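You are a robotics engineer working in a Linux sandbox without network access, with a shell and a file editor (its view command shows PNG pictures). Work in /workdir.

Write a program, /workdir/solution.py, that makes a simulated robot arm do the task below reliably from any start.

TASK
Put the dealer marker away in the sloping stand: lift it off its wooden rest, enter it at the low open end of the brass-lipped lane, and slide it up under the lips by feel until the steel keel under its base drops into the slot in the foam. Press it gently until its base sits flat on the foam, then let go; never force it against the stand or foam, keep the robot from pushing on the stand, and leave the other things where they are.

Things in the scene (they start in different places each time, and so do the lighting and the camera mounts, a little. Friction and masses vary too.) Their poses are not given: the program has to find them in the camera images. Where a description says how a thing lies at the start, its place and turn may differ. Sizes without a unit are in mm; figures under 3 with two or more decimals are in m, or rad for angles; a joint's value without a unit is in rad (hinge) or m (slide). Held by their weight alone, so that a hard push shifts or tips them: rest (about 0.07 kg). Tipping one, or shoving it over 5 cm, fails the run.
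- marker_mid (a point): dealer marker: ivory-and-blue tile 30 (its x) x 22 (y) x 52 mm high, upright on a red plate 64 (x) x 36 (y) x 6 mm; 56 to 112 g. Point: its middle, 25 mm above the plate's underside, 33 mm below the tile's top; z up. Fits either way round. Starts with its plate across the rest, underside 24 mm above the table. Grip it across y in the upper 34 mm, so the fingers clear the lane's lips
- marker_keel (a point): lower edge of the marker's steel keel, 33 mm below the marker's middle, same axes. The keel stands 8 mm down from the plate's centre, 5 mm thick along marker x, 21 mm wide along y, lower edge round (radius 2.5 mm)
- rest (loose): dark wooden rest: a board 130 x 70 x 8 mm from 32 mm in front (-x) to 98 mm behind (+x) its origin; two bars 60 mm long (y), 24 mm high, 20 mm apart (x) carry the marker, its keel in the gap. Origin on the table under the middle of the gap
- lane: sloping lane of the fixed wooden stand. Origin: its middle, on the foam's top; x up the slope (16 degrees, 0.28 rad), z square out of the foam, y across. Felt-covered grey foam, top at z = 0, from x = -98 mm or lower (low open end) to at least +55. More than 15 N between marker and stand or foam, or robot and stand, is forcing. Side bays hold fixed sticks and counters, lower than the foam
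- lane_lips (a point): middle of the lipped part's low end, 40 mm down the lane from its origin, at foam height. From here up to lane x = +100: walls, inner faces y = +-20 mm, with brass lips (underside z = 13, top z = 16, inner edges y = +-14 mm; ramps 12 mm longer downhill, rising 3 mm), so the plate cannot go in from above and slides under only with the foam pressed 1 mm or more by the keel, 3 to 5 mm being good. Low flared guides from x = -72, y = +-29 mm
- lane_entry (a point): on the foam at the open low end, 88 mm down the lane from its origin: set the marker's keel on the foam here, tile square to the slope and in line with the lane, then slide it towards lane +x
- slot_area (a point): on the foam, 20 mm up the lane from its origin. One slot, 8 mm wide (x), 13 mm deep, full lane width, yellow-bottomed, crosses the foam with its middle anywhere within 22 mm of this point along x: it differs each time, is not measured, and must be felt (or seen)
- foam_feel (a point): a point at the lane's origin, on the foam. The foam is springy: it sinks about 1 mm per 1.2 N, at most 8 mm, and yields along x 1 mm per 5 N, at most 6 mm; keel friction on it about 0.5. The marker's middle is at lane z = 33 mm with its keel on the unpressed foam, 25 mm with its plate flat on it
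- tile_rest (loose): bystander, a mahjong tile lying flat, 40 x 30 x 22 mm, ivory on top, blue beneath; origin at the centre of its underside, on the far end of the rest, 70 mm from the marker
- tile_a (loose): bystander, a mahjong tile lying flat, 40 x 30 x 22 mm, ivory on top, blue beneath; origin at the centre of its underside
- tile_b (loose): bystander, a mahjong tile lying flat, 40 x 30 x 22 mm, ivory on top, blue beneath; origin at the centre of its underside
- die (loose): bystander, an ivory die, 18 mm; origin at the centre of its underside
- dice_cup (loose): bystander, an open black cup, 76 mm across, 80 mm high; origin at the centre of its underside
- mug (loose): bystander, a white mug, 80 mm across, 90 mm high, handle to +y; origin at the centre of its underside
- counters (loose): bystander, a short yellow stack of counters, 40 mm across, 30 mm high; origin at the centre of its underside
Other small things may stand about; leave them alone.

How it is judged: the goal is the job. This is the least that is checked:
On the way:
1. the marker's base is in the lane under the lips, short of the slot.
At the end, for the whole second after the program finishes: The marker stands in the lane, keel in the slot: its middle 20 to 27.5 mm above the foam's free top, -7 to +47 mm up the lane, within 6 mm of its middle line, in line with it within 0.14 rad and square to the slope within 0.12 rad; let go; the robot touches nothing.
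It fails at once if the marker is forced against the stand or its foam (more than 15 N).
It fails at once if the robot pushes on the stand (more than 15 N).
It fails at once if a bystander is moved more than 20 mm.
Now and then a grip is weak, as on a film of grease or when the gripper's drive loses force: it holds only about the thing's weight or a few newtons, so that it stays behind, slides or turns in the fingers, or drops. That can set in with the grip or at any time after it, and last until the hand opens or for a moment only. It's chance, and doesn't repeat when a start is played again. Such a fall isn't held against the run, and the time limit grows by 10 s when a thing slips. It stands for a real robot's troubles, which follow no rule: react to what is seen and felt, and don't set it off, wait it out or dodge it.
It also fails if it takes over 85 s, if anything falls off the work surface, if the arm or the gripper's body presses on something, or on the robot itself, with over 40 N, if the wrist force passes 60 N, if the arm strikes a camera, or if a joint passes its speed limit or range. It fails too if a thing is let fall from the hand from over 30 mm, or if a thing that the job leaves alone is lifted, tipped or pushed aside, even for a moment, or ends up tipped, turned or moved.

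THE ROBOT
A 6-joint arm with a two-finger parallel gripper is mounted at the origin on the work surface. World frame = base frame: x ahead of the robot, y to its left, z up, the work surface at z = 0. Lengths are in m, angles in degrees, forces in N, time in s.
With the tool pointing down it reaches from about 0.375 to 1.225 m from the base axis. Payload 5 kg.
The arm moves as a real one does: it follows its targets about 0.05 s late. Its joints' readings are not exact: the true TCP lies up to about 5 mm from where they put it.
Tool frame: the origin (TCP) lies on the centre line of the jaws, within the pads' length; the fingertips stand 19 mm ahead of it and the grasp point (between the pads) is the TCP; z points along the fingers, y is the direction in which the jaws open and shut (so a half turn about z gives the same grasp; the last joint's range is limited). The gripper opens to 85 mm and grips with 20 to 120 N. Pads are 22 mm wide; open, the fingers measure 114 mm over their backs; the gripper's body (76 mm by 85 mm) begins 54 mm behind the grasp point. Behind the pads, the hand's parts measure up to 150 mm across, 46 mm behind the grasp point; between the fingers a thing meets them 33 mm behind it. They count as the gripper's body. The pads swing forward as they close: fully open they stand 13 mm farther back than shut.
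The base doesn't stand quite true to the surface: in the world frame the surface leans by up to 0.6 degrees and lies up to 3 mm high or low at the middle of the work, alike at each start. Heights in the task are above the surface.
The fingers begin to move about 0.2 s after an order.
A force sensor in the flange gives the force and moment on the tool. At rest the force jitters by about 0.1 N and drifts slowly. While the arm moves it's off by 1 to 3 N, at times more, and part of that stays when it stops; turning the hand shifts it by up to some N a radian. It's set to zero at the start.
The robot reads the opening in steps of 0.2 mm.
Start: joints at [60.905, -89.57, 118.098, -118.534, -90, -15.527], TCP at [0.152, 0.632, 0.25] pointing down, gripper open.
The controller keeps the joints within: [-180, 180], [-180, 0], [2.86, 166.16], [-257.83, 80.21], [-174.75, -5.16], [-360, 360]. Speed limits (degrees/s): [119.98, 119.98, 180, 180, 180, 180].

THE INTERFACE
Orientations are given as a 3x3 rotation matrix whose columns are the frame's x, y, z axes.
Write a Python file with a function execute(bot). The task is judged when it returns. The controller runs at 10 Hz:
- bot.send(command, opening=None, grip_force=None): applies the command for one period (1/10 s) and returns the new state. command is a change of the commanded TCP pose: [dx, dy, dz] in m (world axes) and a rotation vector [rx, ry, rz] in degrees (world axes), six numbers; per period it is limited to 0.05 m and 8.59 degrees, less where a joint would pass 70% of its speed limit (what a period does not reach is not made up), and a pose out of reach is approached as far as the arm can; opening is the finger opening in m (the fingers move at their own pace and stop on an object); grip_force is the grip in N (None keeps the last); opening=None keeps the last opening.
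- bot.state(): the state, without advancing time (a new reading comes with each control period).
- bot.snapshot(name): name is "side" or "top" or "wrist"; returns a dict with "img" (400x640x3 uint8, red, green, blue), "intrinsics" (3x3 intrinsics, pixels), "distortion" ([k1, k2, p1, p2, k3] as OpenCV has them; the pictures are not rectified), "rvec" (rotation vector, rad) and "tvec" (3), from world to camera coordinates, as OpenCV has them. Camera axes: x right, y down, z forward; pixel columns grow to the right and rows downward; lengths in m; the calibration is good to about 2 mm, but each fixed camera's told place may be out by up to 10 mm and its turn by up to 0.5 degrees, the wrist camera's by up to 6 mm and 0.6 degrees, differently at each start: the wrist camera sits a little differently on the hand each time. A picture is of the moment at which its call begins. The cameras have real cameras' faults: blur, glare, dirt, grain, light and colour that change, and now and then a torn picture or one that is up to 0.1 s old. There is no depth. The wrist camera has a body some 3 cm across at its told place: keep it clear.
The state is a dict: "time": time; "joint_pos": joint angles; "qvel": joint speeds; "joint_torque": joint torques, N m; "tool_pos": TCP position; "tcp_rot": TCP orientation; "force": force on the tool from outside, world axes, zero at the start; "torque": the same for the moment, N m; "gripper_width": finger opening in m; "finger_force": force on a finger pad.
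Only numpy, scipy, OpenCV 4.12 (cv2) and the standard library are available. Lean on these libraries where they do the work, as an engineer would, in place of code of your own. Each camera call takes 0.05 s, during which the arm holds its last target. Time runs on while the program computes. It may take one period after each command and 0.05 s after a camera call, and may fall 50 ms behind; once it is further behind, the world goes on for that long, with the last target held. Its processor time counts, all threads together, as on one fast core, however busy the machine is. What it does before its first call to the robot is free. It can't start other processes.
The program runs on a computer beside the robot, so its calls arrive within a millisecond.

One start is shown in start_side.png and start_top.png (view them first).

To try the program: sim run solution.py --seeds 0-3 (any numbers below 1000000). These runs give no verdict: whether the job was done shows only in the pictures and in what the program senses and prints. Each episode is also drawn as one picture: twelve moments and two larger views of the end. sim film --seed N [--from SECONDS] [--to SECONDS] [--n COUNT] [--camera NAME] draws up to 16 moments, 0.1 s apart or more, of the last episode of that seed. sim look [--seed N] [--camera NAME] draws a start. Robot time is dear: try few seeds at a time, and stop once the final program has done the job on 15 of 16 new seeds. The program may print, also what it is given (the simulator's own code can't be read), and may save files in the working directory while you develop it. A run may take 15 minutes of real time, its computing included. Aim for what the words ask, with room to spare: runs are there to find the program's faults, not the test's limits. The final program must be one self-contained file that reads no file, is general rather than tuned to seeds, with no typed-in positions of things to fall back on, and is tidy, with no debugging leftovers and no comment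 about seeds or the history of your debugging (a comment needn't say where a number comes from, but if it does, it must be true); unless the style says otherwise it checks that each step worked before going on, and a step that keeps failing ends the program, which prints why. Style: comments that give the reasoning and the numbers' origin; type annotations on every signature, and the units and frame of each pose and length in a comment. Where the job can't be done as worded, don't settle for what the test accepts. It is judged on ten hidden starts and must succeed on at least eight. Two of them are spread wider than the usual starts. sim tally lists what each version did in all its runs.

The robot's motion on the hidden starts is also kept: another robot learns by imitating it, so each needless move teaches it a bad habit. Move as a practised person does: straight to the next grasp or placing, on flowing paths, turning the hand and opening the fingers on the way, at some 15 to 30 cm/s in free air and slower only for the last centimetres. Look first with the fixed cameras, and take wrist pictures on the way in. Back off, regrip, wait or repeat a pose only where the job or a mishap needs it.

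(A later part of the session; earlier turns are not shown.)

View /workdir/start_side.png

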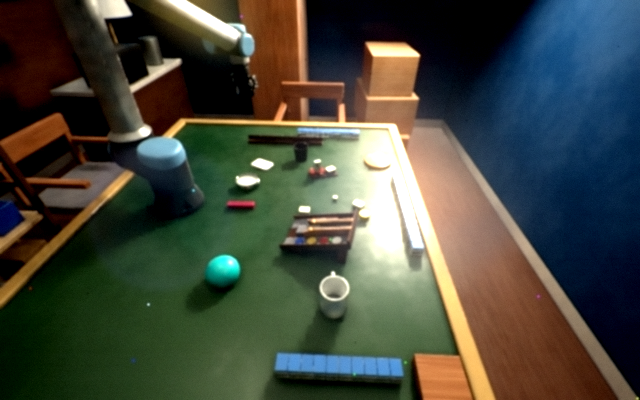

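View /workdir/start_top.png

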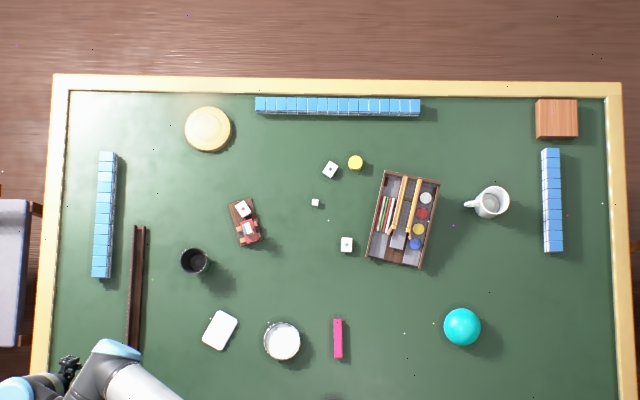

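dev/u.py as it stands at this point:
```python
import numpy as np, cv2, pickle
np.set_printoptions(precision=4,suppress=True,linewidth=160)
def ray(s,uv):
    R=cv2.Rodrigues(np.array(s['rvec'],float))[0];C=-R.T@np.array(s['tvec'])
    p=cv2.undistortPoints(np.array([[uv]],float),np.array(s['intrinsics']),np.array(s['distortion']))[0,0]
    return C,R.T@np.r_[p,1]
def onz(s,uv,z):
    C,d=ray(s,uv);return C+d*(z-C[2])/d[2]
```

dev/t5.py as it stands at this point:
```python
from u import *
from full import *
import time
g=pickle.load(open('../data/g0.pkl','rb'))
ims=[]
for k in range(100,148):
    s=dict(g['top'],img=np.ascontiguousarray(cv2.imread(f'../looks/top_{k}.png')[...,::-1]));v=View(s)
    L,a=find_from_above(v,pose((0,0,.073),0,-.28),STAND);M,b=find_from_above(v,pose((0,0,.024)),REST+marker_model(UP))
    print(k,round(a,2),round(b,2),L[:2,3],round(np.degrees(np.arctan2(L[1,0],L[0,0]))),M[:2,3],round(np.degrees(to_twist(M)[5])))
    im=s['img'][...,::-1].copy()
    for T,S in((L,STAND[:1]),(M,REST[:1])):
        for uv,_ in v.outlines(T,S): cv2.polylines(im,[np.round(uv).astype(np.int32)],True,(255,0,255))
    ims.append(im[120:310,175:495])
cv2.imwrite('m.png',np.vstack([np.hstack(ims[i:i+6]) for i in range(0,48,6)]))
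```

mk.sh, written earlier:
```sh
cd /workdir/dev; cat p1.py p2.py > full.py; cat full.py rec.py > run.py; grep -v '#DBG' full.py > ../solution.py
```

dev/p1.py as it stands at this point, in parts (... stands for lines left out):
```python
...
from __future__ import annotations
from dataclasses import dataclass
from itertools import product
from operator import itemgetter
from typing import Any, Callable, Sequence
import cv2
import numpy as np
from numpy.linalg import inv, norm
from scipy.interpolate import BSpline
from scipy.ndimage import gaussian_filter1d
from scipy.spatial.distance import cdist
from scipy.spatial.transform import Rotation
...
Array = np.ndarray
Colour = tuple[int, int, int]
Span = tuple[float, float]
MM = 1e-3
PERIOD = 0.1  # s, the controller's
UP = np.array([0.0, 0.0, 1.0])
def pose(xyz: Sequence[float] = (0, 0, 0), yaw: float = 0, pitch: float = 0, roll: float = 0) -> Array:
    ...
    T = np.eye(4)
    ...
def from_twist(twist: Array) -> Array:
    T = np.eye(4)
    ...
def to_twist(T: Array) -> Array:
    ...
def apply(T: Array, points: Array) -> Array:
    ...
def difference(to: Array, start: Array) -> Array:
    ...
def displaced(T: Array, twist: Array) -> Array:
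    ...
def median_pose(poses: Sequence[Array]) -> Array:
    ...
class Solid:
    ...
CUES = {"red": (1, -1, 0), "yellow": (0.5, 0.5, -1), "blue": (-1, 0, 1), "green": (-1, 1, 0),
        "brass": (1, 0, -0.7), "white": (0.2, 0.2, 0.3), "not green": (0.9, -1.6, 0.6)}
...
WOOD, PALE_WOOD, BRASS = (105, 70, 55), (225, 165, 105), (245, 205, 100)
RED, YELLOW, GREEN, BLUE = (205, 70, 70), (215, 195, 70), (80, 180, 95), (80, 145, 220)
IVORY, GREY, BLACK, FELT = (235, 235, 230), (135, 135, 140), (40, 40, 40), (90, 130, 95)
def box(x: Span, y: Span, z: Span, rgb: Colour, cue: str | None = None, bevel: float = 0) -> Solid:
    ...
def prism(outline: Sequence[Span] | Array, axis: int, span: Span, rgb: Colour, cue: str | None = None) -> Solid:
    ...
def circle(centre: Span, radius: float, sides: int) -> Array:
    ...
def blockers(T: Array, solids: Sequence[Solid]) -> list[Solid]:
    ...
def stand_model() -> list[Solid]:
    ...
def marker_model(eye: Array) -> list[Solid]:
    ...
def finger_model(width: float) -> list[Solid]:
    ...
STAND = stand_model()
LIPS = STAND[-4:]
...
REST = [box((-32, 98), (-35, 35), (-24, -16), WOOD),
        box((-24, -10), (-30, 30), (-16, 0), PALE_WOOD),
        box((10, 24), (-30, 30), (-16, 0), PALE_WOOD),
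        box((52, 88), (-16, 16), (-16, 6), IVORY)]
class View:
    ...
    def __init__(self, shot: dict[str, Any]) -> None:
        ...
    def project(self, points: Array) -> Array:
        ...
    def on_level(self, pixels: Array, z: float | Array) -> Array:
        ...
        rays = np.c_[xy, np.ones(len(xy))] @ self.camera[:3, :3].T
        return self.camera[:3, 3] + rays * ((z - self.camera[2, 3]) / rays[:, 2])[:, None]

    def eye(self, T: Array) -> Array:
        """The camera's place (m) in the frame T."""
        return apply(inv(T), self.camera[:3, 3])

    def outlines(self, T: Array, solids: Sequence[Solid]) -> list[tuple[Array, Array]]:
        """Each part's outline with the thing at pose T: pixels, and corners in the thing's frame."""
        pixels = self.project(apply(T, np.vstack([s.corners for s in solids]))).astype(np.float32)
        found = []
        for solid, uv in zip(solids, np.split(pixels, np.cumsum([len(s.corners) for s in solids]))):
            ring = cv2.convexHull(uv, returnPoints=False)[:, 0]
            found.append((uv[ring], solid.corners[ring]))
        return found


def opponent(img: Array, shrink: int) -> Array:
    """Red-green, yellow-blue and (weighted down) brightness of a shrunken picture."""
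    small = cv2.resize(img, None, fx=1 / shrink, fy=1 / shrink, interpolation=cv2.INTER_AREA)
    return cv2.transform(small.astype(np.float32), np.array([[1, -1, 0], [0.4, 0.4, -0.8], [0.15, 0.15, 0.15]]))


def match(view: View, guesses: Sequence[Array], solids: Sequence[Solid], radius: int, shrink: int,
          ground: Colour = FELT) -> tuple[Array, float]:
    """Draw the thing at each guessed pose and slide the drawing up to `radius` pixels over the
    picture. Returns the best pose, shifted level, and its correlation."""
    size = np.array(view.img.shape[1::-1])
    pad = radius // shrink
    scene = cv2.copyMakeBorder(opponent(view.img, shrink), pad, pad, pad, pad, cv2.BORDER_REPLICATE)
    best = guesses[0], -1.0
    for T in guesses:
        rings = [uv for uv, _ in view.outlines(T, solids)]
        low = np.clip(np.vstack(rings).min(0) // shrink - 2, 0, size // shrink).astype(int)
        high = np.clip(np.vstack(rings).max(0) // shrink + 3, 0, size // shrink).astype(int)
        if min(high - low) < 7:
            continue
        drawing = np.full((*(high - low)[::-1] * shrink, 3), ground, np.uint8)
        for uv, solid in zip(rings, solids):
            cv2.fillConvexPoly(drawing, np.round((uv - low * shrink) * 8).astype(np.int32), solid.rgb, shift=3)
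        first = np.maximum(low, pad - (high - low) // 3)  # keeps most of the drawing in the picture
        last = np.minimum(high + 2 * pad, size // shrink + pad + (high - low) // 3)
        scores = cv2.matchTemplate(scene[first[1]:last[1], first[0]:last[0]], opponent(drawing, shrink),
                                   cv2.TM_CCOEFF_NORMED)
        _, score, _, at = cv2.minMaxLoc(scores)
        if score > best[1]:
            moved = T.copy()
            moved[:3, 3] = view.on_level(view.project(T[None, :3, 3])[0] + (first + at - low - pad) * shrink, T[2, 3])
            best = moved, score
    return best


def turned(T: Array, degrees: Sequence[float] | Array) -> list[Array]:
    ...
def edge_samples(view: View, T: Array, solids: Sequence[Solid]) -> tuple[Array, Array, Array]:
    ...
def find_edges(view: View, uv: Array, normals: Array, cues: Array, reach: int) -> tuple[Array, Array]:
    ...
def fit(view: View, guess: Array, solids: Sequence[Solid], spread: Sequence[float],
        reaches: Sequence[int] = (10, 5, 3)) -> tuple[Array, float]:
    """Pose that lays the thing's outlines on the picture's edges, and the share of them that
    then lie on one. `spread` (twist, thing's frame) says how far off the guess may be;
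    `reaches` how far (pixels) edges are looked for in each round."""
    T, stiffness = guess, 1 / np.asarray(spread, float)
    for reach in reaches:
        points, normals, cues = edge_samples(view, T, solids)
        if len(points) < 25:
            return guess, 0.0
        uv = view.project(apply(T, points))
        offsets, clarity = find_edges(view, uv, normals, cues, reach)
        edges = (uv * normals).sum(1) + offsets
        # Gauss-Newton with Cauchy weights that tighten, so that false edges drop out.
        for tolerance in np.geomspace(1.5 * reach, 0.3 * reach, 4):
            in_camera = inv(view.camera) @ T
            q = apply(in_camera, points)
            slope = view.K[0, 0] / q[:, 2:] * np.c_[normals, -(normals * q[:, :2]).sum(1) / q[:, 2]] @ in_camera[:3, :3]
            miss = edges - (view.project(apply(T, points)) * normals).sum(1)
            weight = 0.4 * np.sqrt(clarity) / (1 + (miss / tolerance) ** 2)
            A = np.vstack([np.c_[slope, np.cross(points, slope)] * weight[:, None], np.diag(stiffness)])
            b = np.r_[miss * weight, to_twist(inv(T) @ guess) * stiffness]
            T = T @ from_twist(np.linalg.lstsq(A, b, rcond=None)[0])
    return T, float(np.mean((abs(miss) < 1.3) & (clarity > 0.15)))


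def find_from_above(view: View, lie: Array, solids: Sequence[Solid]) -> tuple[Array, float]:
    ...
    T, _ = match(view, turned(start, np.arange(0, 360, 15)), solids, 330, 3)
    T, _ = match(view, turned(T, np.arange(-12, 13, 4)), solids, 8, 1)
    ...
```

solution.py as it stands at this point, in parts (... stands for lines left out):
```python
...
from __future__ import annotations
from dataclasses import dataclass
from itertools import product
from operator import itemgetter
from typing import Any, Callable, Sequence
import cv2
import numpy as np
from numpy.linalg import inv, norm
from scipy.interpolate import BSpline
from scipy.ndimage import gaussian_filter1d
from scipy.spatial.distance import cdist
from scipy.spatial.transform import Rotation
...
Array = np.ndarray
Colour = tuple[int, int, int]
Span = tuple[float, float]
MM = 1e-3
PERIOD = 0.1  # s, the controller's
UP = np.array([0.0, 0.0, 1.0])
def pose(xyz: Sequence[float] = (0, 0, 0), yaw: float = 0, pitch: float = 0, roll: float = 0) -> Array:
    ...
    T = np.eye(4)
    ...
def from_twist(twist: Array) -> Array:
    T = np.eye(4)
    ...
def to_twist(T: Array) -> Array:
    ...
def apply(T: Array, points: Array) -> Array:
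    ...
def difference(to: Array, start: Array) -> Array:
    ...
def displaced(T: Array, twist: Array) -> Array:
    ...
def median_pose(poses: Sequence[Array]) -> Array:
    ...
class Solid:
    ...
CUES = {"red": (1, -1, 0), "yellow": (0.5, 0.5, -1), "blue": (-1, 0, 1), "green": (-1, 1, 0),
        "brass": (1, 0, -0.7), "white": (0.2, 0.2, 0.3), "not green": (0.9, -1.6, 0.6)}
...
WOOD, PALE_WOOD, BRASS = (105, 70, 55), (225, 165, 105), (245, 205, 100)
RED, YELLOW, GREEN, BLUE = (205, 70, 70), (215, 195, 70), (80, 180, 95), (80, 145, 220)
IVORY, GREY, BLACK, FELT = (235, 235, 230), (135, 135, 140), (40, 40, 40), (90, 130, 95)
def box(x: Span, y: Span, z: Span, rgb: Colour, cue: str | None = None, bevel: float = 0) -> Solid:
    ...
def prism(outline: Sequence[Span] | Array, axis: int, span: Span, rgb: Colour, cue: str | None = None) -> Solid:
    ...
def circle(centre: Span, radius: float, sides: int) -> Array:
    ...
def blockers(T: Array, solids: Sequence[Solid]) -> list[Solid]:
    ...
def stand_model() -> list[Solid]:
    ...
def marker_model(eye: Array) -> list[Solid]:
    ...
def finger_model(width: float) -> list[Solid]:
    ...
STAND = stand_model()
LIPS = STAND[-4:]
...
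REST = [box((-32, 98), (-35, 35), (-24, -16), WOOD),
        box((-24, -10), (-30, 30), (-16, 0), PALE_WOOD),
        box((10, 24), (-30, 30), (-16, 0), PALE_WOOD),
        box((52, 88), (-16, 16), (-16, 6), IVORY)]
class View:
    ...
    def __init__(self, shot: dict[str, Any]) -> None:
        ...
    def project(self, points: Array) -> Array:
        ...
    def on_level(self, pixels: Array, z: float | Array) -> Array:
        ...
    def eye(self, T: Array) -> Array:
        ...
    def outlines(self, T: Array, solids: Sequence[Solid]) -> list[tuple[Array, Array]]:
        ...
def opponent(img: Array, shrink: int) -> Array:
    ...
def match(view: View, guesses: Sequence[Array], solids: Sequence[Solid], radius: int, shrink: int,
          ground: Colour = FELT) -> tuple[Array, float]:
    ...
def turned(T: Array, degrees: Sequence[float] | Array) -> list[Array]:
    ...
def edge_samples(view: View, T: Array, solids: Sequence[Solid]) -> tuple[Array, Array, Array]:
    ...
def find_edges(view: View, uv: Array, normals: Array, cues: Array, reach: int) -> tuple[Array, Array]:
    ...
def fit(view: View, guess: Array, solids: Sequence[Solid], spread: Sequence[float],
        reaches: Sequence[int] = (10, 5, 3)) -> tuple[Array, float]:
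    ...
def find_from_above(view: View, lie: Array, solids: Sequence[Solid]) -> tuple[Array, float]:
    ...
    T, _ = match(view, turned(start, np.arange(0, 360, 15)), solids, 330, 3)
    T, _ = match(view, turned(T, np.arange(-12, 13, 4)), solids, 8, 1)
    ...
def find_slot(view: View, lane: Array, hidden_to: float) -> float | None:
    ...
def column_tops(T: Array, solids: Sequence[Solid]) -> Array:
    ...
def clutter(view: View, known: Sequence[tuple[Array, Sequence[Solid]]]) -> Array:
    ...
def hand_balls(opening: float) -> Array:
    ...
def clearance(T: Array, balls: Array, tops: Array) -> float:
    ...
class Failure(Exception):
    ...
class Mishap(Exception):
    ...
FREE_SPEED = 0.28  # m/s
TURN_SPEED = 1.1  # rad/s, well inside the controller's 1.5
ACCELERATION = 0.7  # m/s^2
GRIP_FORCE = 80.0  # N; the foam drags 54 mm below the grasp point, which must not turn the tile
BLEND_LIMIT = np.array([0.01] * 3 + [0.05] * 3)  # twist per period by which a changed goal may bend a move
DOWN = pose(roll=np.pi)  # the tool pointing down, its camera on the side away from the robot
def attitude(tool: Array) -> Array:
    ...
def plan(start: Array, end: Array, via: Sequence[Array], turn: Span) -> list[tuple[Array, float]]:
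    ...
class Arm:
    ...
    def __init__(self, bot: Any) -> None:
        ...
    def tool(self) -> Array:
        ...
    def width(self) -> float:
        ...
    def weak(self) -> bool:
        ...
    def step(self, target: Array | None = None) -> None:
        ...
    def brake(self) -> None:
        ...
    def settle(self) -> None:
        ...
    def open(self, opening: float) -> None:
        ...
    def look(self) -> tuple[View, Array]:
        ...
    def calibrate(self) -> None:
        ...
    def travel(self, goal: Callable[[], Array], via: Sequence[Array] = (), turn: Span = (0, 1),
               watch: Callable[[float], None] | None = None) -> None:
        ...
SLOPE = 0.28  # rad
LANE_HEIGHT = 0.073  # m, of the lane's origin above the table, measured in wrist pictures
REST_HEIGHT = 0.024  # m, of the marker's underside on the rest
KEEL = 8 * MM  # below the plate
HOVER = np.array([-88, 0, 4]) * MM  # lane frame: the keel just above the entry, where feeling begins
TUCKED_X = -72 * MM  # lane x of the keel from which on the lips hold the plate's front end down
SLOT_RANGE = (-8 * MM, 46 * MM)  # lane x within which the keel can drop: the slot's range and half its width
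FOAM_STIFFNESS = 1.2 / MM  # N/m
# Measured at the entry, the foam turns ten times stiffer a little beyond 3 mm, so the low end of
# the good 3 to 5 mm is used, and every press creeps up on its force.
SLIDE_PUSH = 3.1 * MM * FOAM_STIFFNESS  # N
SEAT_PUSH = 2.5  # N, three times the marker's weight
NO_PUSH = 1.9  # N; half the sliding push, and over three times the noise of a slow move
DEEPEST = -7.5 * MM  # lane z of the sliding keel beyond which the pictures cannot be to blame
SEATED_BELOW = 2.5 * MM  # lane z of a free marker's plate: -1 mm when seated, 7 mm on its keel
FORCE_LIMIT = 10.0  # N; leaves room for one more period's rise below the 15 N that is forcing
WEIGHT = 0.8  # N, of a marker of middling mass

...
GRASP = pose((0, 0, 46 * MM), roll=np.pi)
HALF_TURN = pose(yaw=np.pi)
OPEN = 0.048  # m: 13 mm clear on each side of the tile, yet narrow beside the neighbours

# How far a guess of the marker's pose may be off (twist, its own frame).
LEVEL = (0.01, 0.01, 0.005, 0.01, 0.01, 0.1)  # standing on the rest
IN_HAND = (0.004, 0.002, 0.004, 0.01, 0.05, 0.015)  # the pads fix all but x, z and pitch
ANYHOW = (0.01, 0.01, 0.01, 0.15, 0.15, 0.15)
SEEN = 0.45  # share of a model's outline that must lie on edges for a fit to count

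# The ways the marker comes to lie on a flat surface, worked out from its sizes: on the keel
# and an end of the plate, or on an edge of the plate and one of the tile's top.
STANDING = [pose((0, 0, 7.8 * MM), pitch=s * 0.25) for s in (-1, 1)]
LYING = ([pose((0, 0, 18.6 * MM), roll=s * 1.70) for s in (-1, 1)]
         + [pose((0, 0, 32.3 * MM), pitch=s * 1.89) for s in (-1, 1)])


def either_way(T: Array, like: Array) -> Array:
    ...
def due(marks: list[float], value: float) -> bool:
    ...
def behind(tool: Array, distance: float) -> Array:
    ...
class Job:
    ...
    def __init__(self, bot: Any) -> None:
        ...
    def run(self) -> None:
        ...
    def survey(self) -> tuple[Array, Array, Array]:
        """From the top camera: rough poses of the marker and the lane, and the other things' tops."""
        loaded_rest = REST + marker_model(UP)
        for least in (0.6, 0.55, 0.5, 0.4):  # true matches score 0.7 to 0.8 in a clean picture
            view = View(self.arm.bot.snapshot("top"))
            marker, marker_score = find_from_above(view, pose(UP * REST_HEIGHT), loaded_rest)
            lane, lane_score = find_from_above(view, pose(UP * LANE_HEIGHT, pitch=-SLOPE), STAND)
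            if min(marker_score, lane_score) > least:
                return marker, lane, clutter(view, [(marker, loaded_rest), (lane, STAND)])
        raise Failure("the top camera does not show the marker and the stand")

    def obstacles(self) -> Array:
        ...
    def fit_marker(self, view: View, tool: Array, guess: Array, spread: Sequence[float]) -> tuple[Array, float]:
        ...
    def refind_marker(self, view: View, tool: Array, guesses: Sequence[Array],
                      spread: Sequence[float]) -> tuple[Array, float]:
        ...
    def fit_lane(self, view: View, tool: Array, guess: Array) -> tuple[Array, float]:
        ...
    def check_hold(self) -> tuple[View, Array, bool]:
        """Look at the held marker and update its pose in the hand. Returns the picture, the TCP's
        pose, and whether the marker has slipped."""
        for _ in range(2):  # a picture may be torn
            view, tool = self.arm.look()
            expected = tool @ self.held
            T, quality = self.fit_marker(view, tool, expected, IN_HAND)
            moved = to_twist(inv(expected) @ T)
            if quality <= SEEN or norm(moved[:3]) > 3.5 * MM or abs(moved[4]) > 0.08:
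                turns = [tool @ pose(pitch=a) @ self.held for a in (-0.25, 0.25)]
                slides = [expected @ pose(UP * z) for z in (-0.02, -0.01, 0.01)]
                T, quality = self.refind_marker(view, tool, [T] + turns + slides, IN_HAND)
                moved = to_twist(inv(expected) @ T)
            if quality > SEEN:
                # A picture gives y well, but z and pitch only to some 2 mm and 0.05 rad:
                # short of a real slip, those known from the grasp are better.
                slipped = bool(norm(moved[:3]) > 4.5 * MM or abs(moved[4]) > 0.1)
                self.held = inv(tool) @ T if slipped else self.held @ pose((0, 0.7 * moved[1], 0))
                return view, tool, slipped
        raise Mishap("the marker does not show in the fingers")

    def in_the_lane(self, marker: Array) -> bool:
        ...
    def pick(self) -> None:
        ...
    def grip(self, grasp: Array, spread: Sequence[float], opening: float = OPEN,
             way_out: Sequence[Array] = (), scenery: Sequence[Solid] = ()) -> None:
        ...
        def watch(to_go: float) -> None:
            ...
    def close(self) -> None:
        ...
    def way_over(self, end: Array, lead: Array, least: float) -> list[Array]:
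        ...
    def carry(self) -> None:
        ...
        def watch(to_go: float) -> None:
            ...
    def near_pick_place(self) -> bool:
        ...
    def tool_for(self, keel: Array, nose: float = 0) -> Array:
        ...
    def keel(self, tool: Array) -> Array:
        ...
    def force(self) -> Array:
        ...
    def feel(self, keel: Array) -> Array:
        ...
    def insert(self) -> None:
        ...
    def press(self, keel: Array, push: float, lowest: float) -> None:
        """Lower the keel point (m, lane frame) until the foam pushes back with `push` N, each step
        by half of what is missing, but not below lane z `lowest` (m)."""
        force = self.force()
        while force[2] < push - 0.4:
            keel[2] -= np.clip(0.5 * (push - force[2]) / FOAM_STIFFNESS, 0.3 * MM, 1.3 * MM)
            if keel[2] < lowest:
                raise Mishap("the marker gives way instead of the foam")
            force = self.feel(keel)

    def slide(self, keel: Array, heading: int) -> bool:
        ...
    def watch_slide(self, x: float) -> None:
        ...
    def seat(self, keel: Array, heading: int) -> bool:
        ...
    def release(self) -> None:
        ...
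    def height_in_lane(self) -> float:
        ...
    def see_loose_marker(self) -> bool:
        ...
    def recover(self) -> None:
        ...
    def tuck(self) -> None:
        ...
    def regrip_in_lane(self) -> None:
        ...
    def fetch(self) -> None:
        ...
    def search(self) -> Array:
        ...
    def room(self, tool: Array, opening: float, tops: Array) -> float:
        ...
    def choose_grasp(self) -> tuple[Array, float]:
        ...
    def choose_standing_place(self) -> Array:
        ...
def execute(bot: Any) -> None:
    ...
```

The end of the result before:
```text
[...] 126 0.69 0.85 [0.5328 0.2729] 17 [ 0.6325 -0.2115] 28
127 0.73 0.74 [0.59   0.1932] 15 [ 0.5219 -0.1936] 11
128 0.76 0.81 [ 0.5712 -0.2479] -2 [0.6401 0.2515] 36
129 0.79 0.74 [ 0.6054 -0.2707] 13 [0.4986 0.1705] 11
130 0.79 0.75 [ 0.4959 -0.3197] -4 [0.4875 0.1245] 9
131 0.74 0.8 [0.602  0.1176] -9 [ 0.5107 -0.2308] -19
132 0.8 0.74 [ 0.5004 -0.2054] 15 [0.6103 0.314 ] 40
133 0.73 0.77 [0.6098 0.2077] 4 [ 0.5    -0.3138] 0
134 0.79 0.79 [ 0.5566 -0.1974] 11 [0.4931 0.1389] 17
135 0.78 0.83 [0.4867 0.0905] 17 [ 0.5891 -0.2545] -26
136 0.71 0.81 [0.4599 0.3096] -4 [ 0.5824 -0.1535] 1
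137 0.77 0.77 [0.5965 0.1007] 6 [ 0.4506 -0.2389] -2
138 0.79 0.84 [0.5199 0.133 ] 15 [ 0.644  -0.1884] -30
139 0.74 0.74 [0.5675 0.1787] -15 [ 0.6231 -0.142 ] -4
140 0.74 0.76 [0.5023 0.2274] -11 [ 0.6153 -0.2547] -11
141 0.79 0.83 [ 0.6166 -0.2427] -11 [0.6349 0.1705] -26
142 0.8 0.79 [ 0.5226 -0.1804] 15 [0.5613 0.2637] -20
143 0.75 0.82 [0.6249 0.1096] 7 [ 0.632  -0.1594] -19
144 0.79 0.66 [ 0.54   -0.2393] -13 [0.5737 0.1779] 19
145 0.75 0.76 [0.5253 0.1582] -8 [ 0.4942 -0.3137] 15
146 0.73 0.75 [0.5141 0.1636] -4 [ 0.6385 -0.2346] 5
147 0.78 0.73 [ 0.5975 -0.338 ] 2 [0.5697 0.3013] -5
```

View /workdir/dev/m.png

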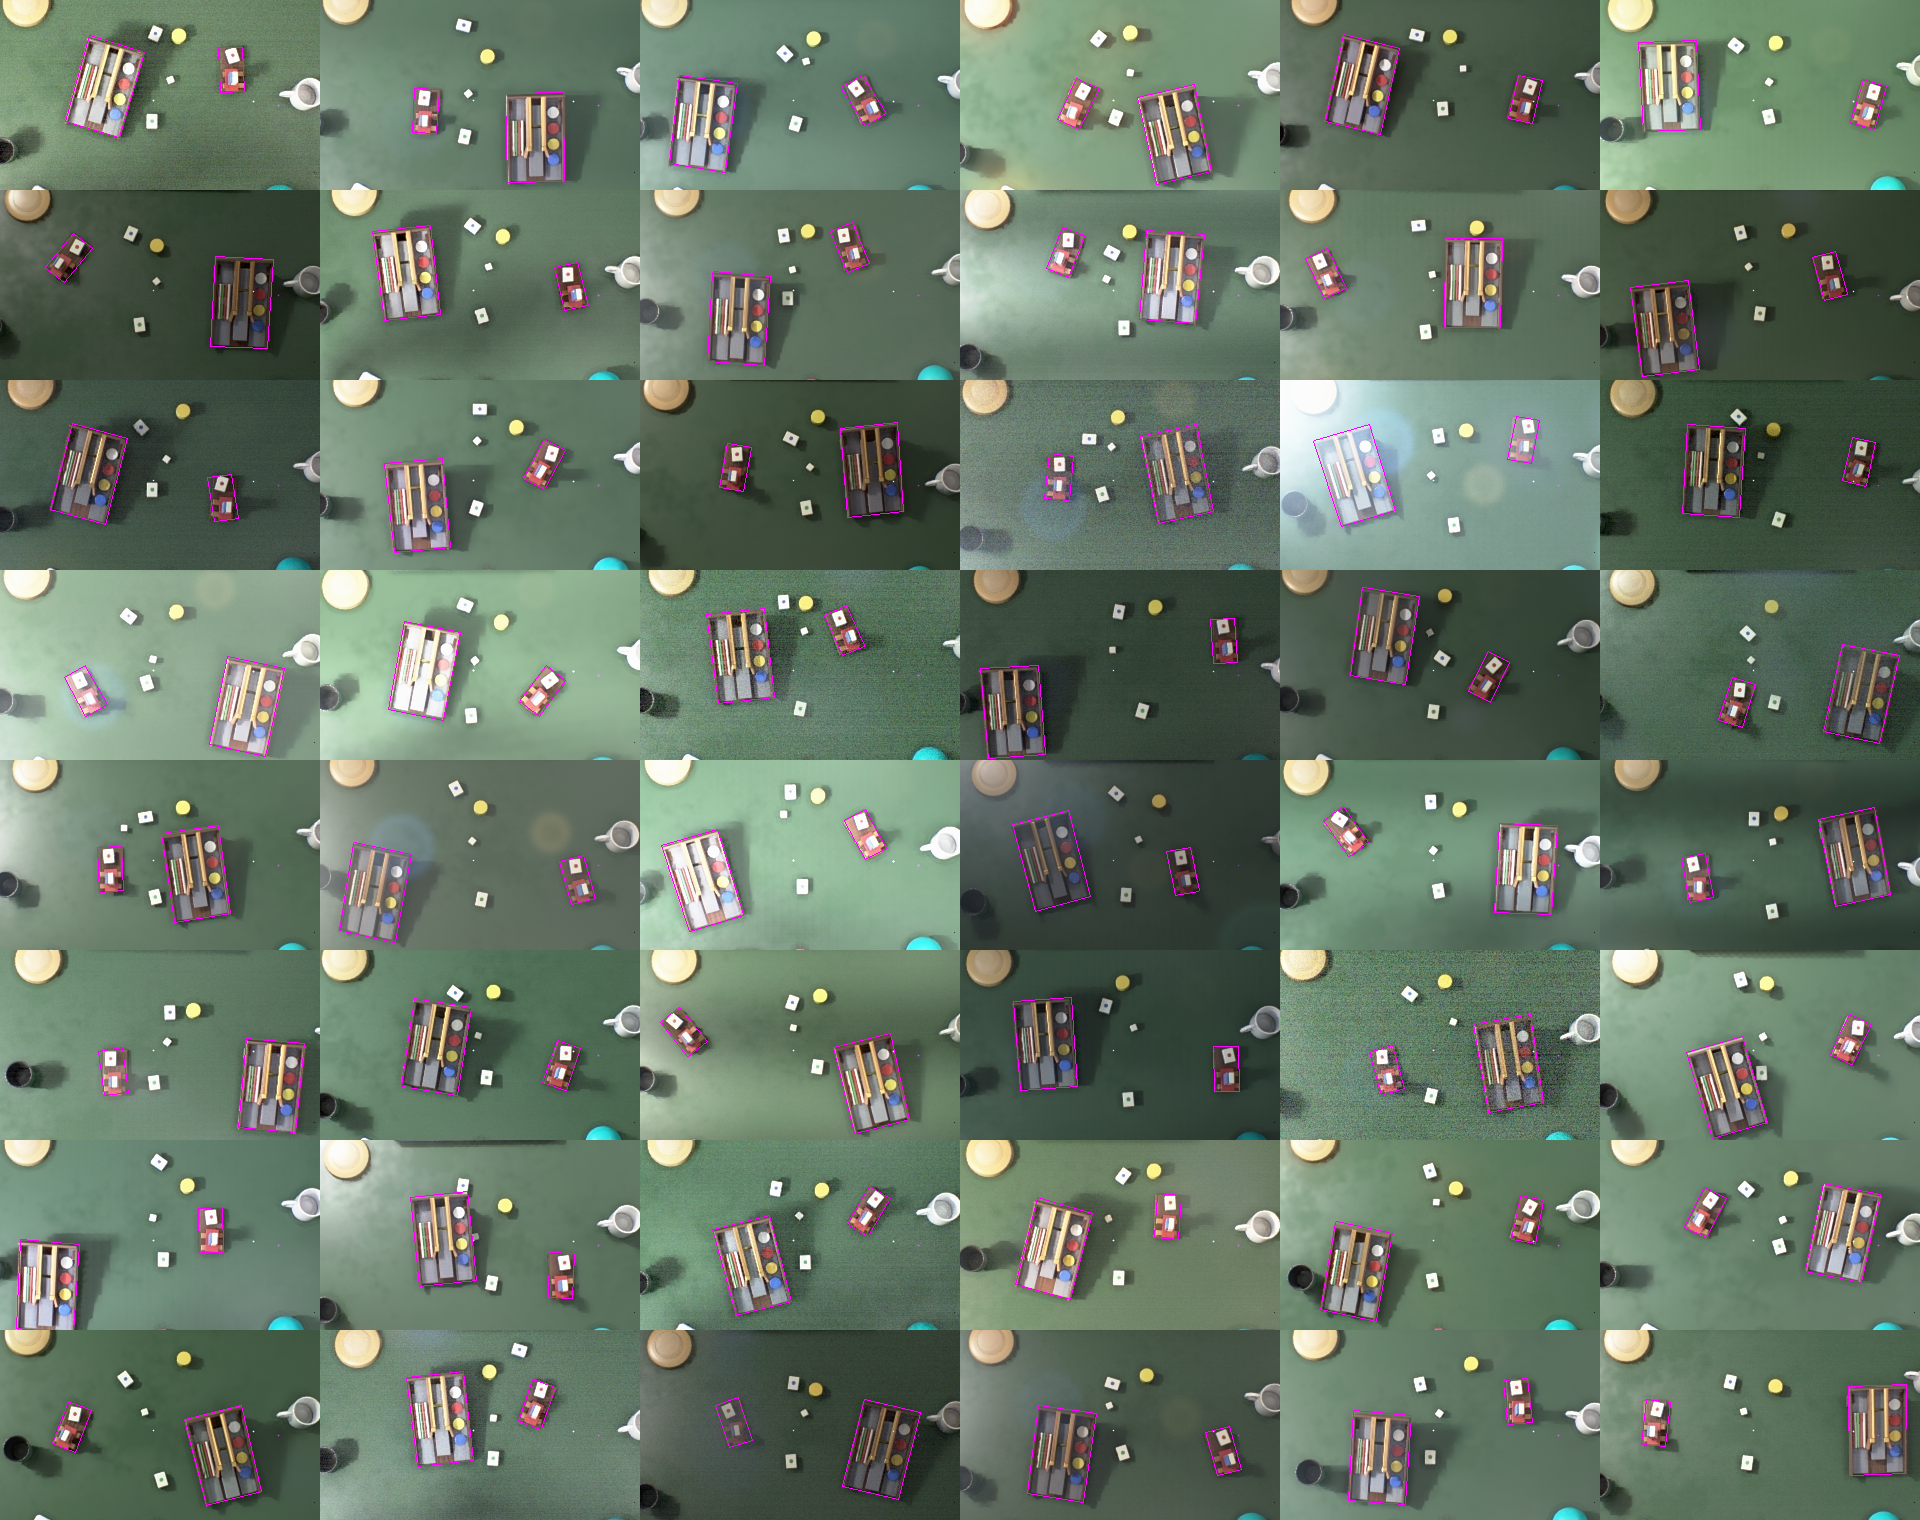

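```bash
cd /workdir/dev; cat > t6.py <<'E'
from u import *
import full
from full import *
import time
g=pickle.load(open('../data/g0.pkl','rb'))
l,sh=pickle.load(open('../data/r188213.pkl','rb'))
V=[View(dict(g['top'],img=np.ascontiguousarray(cv2.imread(f'../looks/top_{k}.png')[...,::-1]))) for k in (115,116,119,125,126,127,133,144,100,103)]+[View(s) for n,s,_ in sh if n=='top']
base=full.opponent
things=[(pose((0,0,.073),0,-.28),STAND),(pose((0,0,.024)),REST+marker_model(UP))]
truth=[[find_from_above(v,*t)[0] for t in things] for v in V];truth[-2]=truth[-1]
for sig in (0,6,12):
    def opp(img,sh):
        o=base(img,sh)
        return o-cv2.GaussianBlur(o,(0,0),sig/sh,borderType=cv2.BORDER_REPLICATE) if sig else o
    full.opponent=opp
    for j,t in enumerate(things):
        out=[]
        for v,tr in zip(V,truth):
            T,a=find_from_above(v,*t);ok=norm((T-tr[j])[:3,3])<.015
            im=v.img.copy();m=np.zeros(im.shape[:2],np.uint8);cv2.fillConvexPoly(m,v.outlines(tr[j],t[1])[0][0].astype(np.int32),1);m=cv2.dilate(m,np.ones((11,11)))
            keep=v.img;v.img=cv2.inpaint(im,m,3,cv2.INPAINT_TELEA);_,b=find_from_above(v,*t);v.img=keep
            out.append(f"{a:.2f}/{b:.2f}{'' if ok else '!'}")
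        print(sig,j,*out)
E
python3 t6.py
```

```text
0 0 0.79/0.38 0.65/0.39 0.64/0.33 0.69/0.38 0.69/0.31 0.73/0.36 0.73/0.39 0.79/0.36 0.74/0.31 0.80/0.35 0.53/0.41 0.51/0.37 0.42/0.42! 0.54/0.40
0 1 0.68/0.44 0.74/0.44 0.86/0.37 0.78/0.39 0.85/0.40 0.74/0.38 0.77/0.44 0.66/0.38 0.79/0.44 0.84/0.37 0.75/0.44 0.74/0.47 0.72/0.46 0.75/0.46
6 0 0.68/0.21 0.66/0.23 0.54/0.21 0.63/0.24 0.57/0.17 0.67/0.24 0.66/0.21 0.68/0.22 0.65/0.21 0.70/0.24 0.59/0.27 0.59/0.19 0.58/0.19 0.59/0.26
6 1 0.62/0.35 0.62/0.34 0.75/0.18 0.67/0.36 0.76/0.29 0.64/0.34 0.70/0.35 0.51/0.36 0.72/0.32 0.75/0.17 0.68/0.34 0.71/0.37 0.68/0.37 0.68/0.39
12 0 0.72/0.19 0.68/0.21 0.58/0.19 0.67/0.20 0.62/0.23 0.71/0.20 0.70/0.20 0.72/0.20 0.69/0.21 0.74/0.25 0.60/0.20 0.60/0.22 0.58/0.20 0.60/0.20
12 1 0.65/0.39 0.69/0.34 0.81/0.26 0.74/0.39 0.82/0.26 0.70/0.38 0.75/0.42 0.60/0.39 0.77/0.40 0.81/0.39 0.74/0.31 0.75/0.41 0.73/0.30 0.73/0.31
```

```bash
cd /workdir/dev; python3 - <<'E'
def R(a,b):
    global s
    assert s.count(a)==1,(a,s.count(a)); s=s.replace(a,b)
s=open('p1.py').read()
a=s.index("def opponent");b=s.index("def match")
s=s[:a]+'''def opponent(img: Array, shrink: int, blur: float) -> Array:
    """Red-green, yellow-blue and (weighted down) brightness of a shrunken picture, less their
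    means over `blur` pixels, which hold the glare."""
    small = cv2.resize(img, None, fx=1 / shrink, fy=1 / shrink, interpolation=cv2.INTER_AREA)
    mixed = cv2.transform(small.astype(np.float32), np.array([[1, -1, 0], [0.4, 0.4, -0.8], [0.15, 0.15, 0.15]]))
    return mixed - cv2.blur(mixed, (int(blur / shrink) | 1,) * 2, borderType=cv2.BORDER_REPLICATE)


'''+s[b:]
R('''radius: int, shrink: int,
          ground: Colour = FELT) ->''','''radius: int, shrink: int) ->''')
R("3), ground, np.uint8)","3), FELT, np.uint8)")
R("    scene = cv2.copyMakeBorder(opponent(view.img, shrink),","    blur = 0.11 * view.K[0, 0] / norm(view.eye(guesses[0]))  # 11 cm: wider than any one part\n    scene = cv2.copyMakeBorder(opponent(view.img, shrink, blur),")
R("opponent(drawing, shrink),","opponent(drawing, shrink, blur),")
R('''    return T, float(np.mean((abs(miss) < 1.3) & (clarity > 0.15)))''','''    on_edge = (abs(miss) < 1.3) & (clarity > 0.15)
    glared = view.img[tuple(np.round(uv + 2 * normals).astype(int).T[::-1])].min(1) > 245
    return T, float(on_edge.sum() / max((on_edge | ~glared).sum(), 0.5 * len(points)))''')
R('''    then lie on one. `spread` (twist, thing's frame) says how far off the guess may be;
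    `reaches` how far (pixels) edges are looked for in each round."""''','''    then lie on one, glare aside. `spread` (twist, thing's frame) says how far off the guess may
    be; `reaches` how far (pixels) edges are looked for in each round."""''')
open('p1.py','w').write(s)
s=open('p2.py').read()
R("(0.6, 0.55, 0.5, 0.4):  # true matches score 0.7 to 0.8 in a clean picture","(0.5, 0.5, 0.45, 0.4):  # true matches score about 0.7, false ones up to 0.4")
R("SLIDE_PUSH = 3.1 * MM","SLIDE_PUSH = 3 * MM")
R("SEAT_PUSH = 2.5  # N, three times the marker's weight","SEAT_PUSH = 3.0  # N, enough to be sure that the plate is down")
R("while force[2] < push - 0.4:","while force[2] < 0.73 * push:  # the arm lags, and adds most of the rest by itself")
a=s.index("            moved = to_twist(inv(expected) @ T)\n            print('hold'");b=s.index("        raise Mishap(\"the marker does not show in the fingers")
s=s[:a]+'''            print('hold',round(self.arm.state['time'],2),round(quality,2),'px',round(view.shift(expected,T),1),to_twist(inv(expected) @ T)*[1e3,1e3,1e3,57.3,57.3,57.3],round(self.arm.width*1e3,1),round(self.arm.state['finger_force']))#DBG
            if quality <= SEEN or view.shift(expected, T) > SLIP_PIXELS:
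                turns = [tool @ pose(pitch=a) @ self.held for a in (-0.25, 0.25)]
                slides = [expected @ pose(UP * z) for z in (-0.02, -0.01, 0.01)]
                T, quality = self.refind_marker(view, tool, [T] + turns + slides, IN_HAND)
                print('  again',round(quality,2),round(view.shift(expected,T),1),to_twist(inv(expected) @ T)*[1e3,1e3,1e3,57.3,57.3,57.3])#DBG
            if quality > SEEN:
                # A picture gives y well, but z and pitch only to some 2 mm and 0.05 rad:
                # short of a real slip, those known from the grasp are better.
                slipped = view.shift(expected, T) > SLIP_PIXELS
                aside = (inv(expected) @ T)[1, 3]
                self.held = inv(tool) @ T if slipped else self.held @ pose((0, 0.7 * aside, 0))
                return view, tool, slipped
'''+s[b:]
R("\n# The ways the marker","SLIP_PIXELS = 7.0  # some 3 mm at the held marker; a firm one is seen to stay within 2 mm\n\n# The ways the marker")
open('p2.py','w').write(s)
s=open('p1.py').read()
R("    def outlines(self",'''    def shift(self, A: Array, B: Array) -> float:
        """How far (pixels) the ends of the marker move in the picture between two poses of it."""
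        ends = np.array([(-15, 0, 6), (15, 0, 6), (0, 0, 58)]) * MM
        return float(norm(self.project(apply(A, ends)) - self.project(apply(B, ends)), axis=1).max())

    def outlines(self''')
open('p1.py','w').write(s)
E
sh mk.sh; python3 t5.py | awk '{print $2,$3}' | sort -n | sed -n '1,3p'; python3 t5.py | awk '{print $3}' | sort -n | head -3
cat > inj.sh <<'E'
# usage: inj.sh seed "t0,t1,opening" hide
cd /workdir; sed "s/^FAULT=None/FAULT=($2)/; s/^HIDE=False/HIDE=${3:-False}/" dev/run.py > dev/inj_$1.py; sim run dev/inj_$1.py --seeds $1 > dev/o_$1.txt 2>&1
E
sh inj.sh 13 "1.0,1.3,.03"; sh inj.sh 14 "1.5,1.8,.03"; for s in 13 14; do grep -vE '^ *([0-9]+\.[0-9][0-9] \[|lane|slot)' o_$s.txt; done
```

```text
0.58 0.81
0.63 0.82
0.67 0.74
0.6
0.65
0.67
seed 13: ran (12.62 s, 1.07 s of it while the program computed)
  peaks (forces smoothed over 0.04 s; joint_speed as a share of its limit): {'wrist_N': 7.14, 'joint_speed': 0.37}
  printed:
    calib 0.84375 [-2.46  3.7  -2.75]
    top 0.7034427523612976 0.7202027440071106 [ 0.53  0.26  0.02  0.    0.   -0.12] [ 0.62 -0.17  0.07 -0.02 -0.28 -0.16]
    pick 0.147 0.93 [517.73 245.93  27.28  -0.49  -0.06 -12.3 ]
    pick 0.11 0.96 [517.16 245.91  26.53  -0.68   0.03 -12.53]
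    pick 0.055 0.96 [516.24 246.26  24.97  -0.74   0.07 -12.04]
    pick 0.023 0.84 [516.23 246.5   25.17  -0.74  -0.01 -11.87]
    hold 4.24 0.83 px 1.3 [-0.17  0.28  0.03 -0.13  0.06 -0.18] 21.0 78
    hold 5.19 0.41 px 24.3 [ 3.78  0.29 -7.13 -0.57  0.22  0.09] 29.9 0
      again 0.87 46.3 [ -3.64  -0.15 -33.35   1.37  -0.46   0.61]
    At 5.5 s: the marker fell from the fingers.
      Then the fingers are empty.
    loose 0.1
    loose 0.07
      cand 0.32 0.28 [475.52  42.5    6.18] [0.39 0.03 0.92]
      cand 0.45 0.45 [482.25  41.28   3.58] [-0.26  0.09  0.96]
      cand 0.43 0.7 [485.98  50.41  19.3 ] [-0.02 -1.    0.05]
      cand 0.99 0.91 [486.73  57.05  17.46] [ 0.04  0.99 -0.13]
      cand 0.2 0.5 [527.86 -88.36  33.77] [ 0.94  0.13 -0.31]
      cand 0.23 0.67 [534.89 -95.48  37.11] [-0.86 -0.04 -0.51]
      cand 0.22 0.24 [486.43  37.38  24.25] [0.01 0.2  0.98]
      cand 0.3 0.41 [485.71  50.96  20.11] [ 0.71 -0.31  0.63]
      cand 0.25 0.24 [492.3   33.19  40.97] [0.05 0.05 1.  ]
      cand 0.41 0.67 [490.73  46.93  42.52] [ 0.55 -0.83  0.07]
      cand 0.99 0.91 [486.81  57.01  17.75] [ 0.03  0.99 -0.13]
      cand 0.03 0.49 [411.15 -94.12  66.54] [ 0.83 -0.   -0.56]
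      cand 0.65 0.68 [497.17  50.77  55.44] [-0.98 -0.2  -0.1 ]
    grasp (np.float64(-0.9729450604429419), np.float64(0.0020100625537394475), array([[-0.  ,  1.  ,  0.  , -0.  ],
           [ 0.34,  0.  , -0.94,  0.01],
           [-0.94, -0.  , -0.34,  0.05],
           [ 0.  ,  0.  ,  0.  ,  1.  ]]), 0.05)
    pick 0.161 0.98 [487.12  57.46  18.55  95.97 -14.33 -11.21]
    pick 0.107 0.83 [485.57  60.54  22.18  99.61 -12.18 -11.75]
    pick 0.068 0.93 [485.95  59.17  27.05 103.47 -13.82 -11.76]
    pick 0.023 0.87 [485.7   58.84  22.37  99.19 -13.96 -11.73]
    Stopped: there is no room to stand the marker up.
    rec 187034
seed 13 drawn, picture: /workdir/pics/film_18_13.png
1 run
seed 14: ran (15.45 s, 3.5 s of it while the program computed)
  peaks (forces smoothed over 0.04 s; joint_speed as a share of its limit): {'wrist_N': 6.35, 'joint_speed': 0.32}
  printed:
    calib 0.9139784946236559 [-4.95  2.12 -0.54]
    top 0.7384634613990784 0.7599906921386719 [0.64 0.16 0.02 0.   0.   0.19] [ 0.63 -0.16  0.07  0.03 -0.28  0.23]
    pick 0.146 0.95 [644.43 154.55  25.53  -0.19  -0.    13.61]
    pick 0.108 0.96 [643.69 154.77  25.11  -0.19   0.12  13.68]
    pick 0.056 0.96 [643.15 154.65  24.72  -0.04   0.23  14.29]
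    pick 0.024 0.93 [643.17 154.45  24.59  -0.09   0.17  14.34]
    hold 4.92 0.82 px 1.0 [-0.15  0.41 -0.01  0.09  0.09  0.07] 20.8 78
    hold 6.38 0.42 px 11.7 [-0.47  0.85 -6.03 -1.14 -0.78  0.73] 29.9 0
      again 0.87 39.5 [-10.5    0.21 -35.39  -0.4    1.33   1.49]
    hold 6.53 0.12 px 5.8 [-2.8  -0.06  0.06 -0.06  0.04  0.02] 30.1 0
      again 0.14 20.3 [-1.63 -3.36 14.37  0.36  3.62  0.07]
    hold 6.53 0.06 px 6.6 [-0.94 -1.83  1.36  0.13 -0.28  0.  ] 30.1 0
      again 0.14 36.9 [ 22.24   1.72   1.81  -0.57 -13.49   0.15]
    At 6.5 s: the marker does not show in the fingers.
      Then the fingers are empty.
    loose 0.11
    loose 0.23
      cand 0.2 0.27 [ 594.76 -237.68    3.75] [0.18 0.11 0.98]
      cand 0.21 0.31 [ 528.96 -255.74    5.25] [-0.31  0.04  0.95]
      cand 0.26 0.56 [ 537.68 -271.95   14.18] [-0.1  -0.99 -0.02]
      cand 0.26 0.55 [ 537.5  -272.12   13.83] [ 0.1   0.99 -0.02]
      cand 0.1 0.39 [ 527.86 -268.2    30.54] [ 0.95 -0.05 -0.32]
      cand 0.28 0.41 [ 512.05 -201.71   34.27] [-0.98  0.06 -0.19]
      cand 0.31 0.28 [ 601.74 -230.21   48.03] [-0.14 -0.46  0.88]
      cand 0.24 0.42 [ 428.47 -230.96   59.47] [0.4  0.19 0.9 ]
      cand 0.41 0.39 [ 598.83 -145.72   64.94] [0.09 0.05 0.99]
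      cand 0.31 0.53 [ 554.49 -249.81   62.52] [ 0.19 -0.98  0.07]
      cand 0.25 0.48 [ 554.16 -250.95   60.16] [0.27 0.96 0.08]
      cand 0.3 0.6 [ 442.43 -221.45   76.38] [ 0.74  0.31 -0.6 ]
      cand 0.0 0.58 [ 443.25 -211.44   80.06] [-0.98 -0.09  0.2 ]
      cand 0.14 0.32 [ 396.38 -255.5    14.72] [ 0.21 -0.04  0.98]
      cand 0.0 0.12 [ 390.75 -237.27    2.02] [-0.22 -0.38  0.9 ]
      cand 0.47 0.62 [ 577.87 -110.96   20.77] [-0.01 -0.95 -0.3 ]
      cand 0.0 0.69 [ 392.73 -231.     18.92] [ 0.01  0.99 -0.16]
      cand 0.0 0.51 [ 425.06 -230.92   33.02] [ 0.95  0.   -0.31]
      cand 0.0 0.55 [ 422.26 -232.94   33.02] [-0.95  0.   -0.31]
      cand 0.0 0.41 [ 406.46 -251.87   28.09] [-0.   -0.01  1.  ]
      cand 0.05 0.39 [ 444.07 -232.04   61.88] [ 0.51 -0.    0.86]
      cand 0.0 0.49 [ 438.2  -238.85   57.13] [0.03 0.   1.  ]
      cand 0.43 0.61 [ 609.07 -101.92   70.31] [ 0.17 -0.96 -0.24]
      cand 0.0 0.58 [ 431.22 -197.23   65.84] [ 0.23  0.96 -0.15]
      cand 0.12 0.28 [ 446.52 -207.6    83.56] [ 0.85 -0.04 -0.53]
      cand 0.07 0.45 [ 450.99 -197.11   83.66] [-1.    0.07  0.  ]
      cand 0.14 0.23 [ 404.26 -214.59   12.28] [0.15 0.23 0.96]
      cand 0.15 0.31 [ 416.16 -219.85    8.2 ] [-0.33  0.08  0.94]
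      cand 0.46 0.69 [ 392.73 -235.2    20.69] [ 0.   -0.99  0.13]
      cand 0.26 0.46 [ 537.45 -264.87   19.29] [-0.03  0.98 -0.19]
      cand 0.38 0.69 [ 407.57 -228.54   33.73] [ 0.99 -0.14  0.07]
      cand 0.23 0.82 [ 403.69 -228.79   31.86] [-0.99  0.12  0.06]
      cand 0.23 0.31 [ 428.11 -206.67   49.7 ] [ 0.01 -0.04  1.  ]
      cand 0.3 0.4 [ 434.05 -206.97   58.32] [ 0.25 -0.09  0.96]
      cand 0.26 0.38 [ 430.37 -208.05   52.19] [ 0.25 -0.04  0.97]
      cand 0.34 0.66 [ 426.14 -230.84   66.09] [ 0.39 -0.92 -0.01]
      cand 0.99 0.94 [ 394.3  -229.52   21.25] [ 0.02  0.99 -0.13]
      cand 0.25 0.5 [ 457.73 -215.72   77.84] [ 0.94  0.06 -0.34]
      cand 0.38 0.67 [ 446.53 -228.88   88.82] [-0.95  0.26 -0.15]
    Stopped: the fallen marker lies where the fingers cannot get at it.
    rec 184559
seed 14 drawn, picture: /workdir/pics/film_19_14.png
1 run
```

View /workdir/pics/film_18_13.png

View /workdir/pics/film_19_14.png

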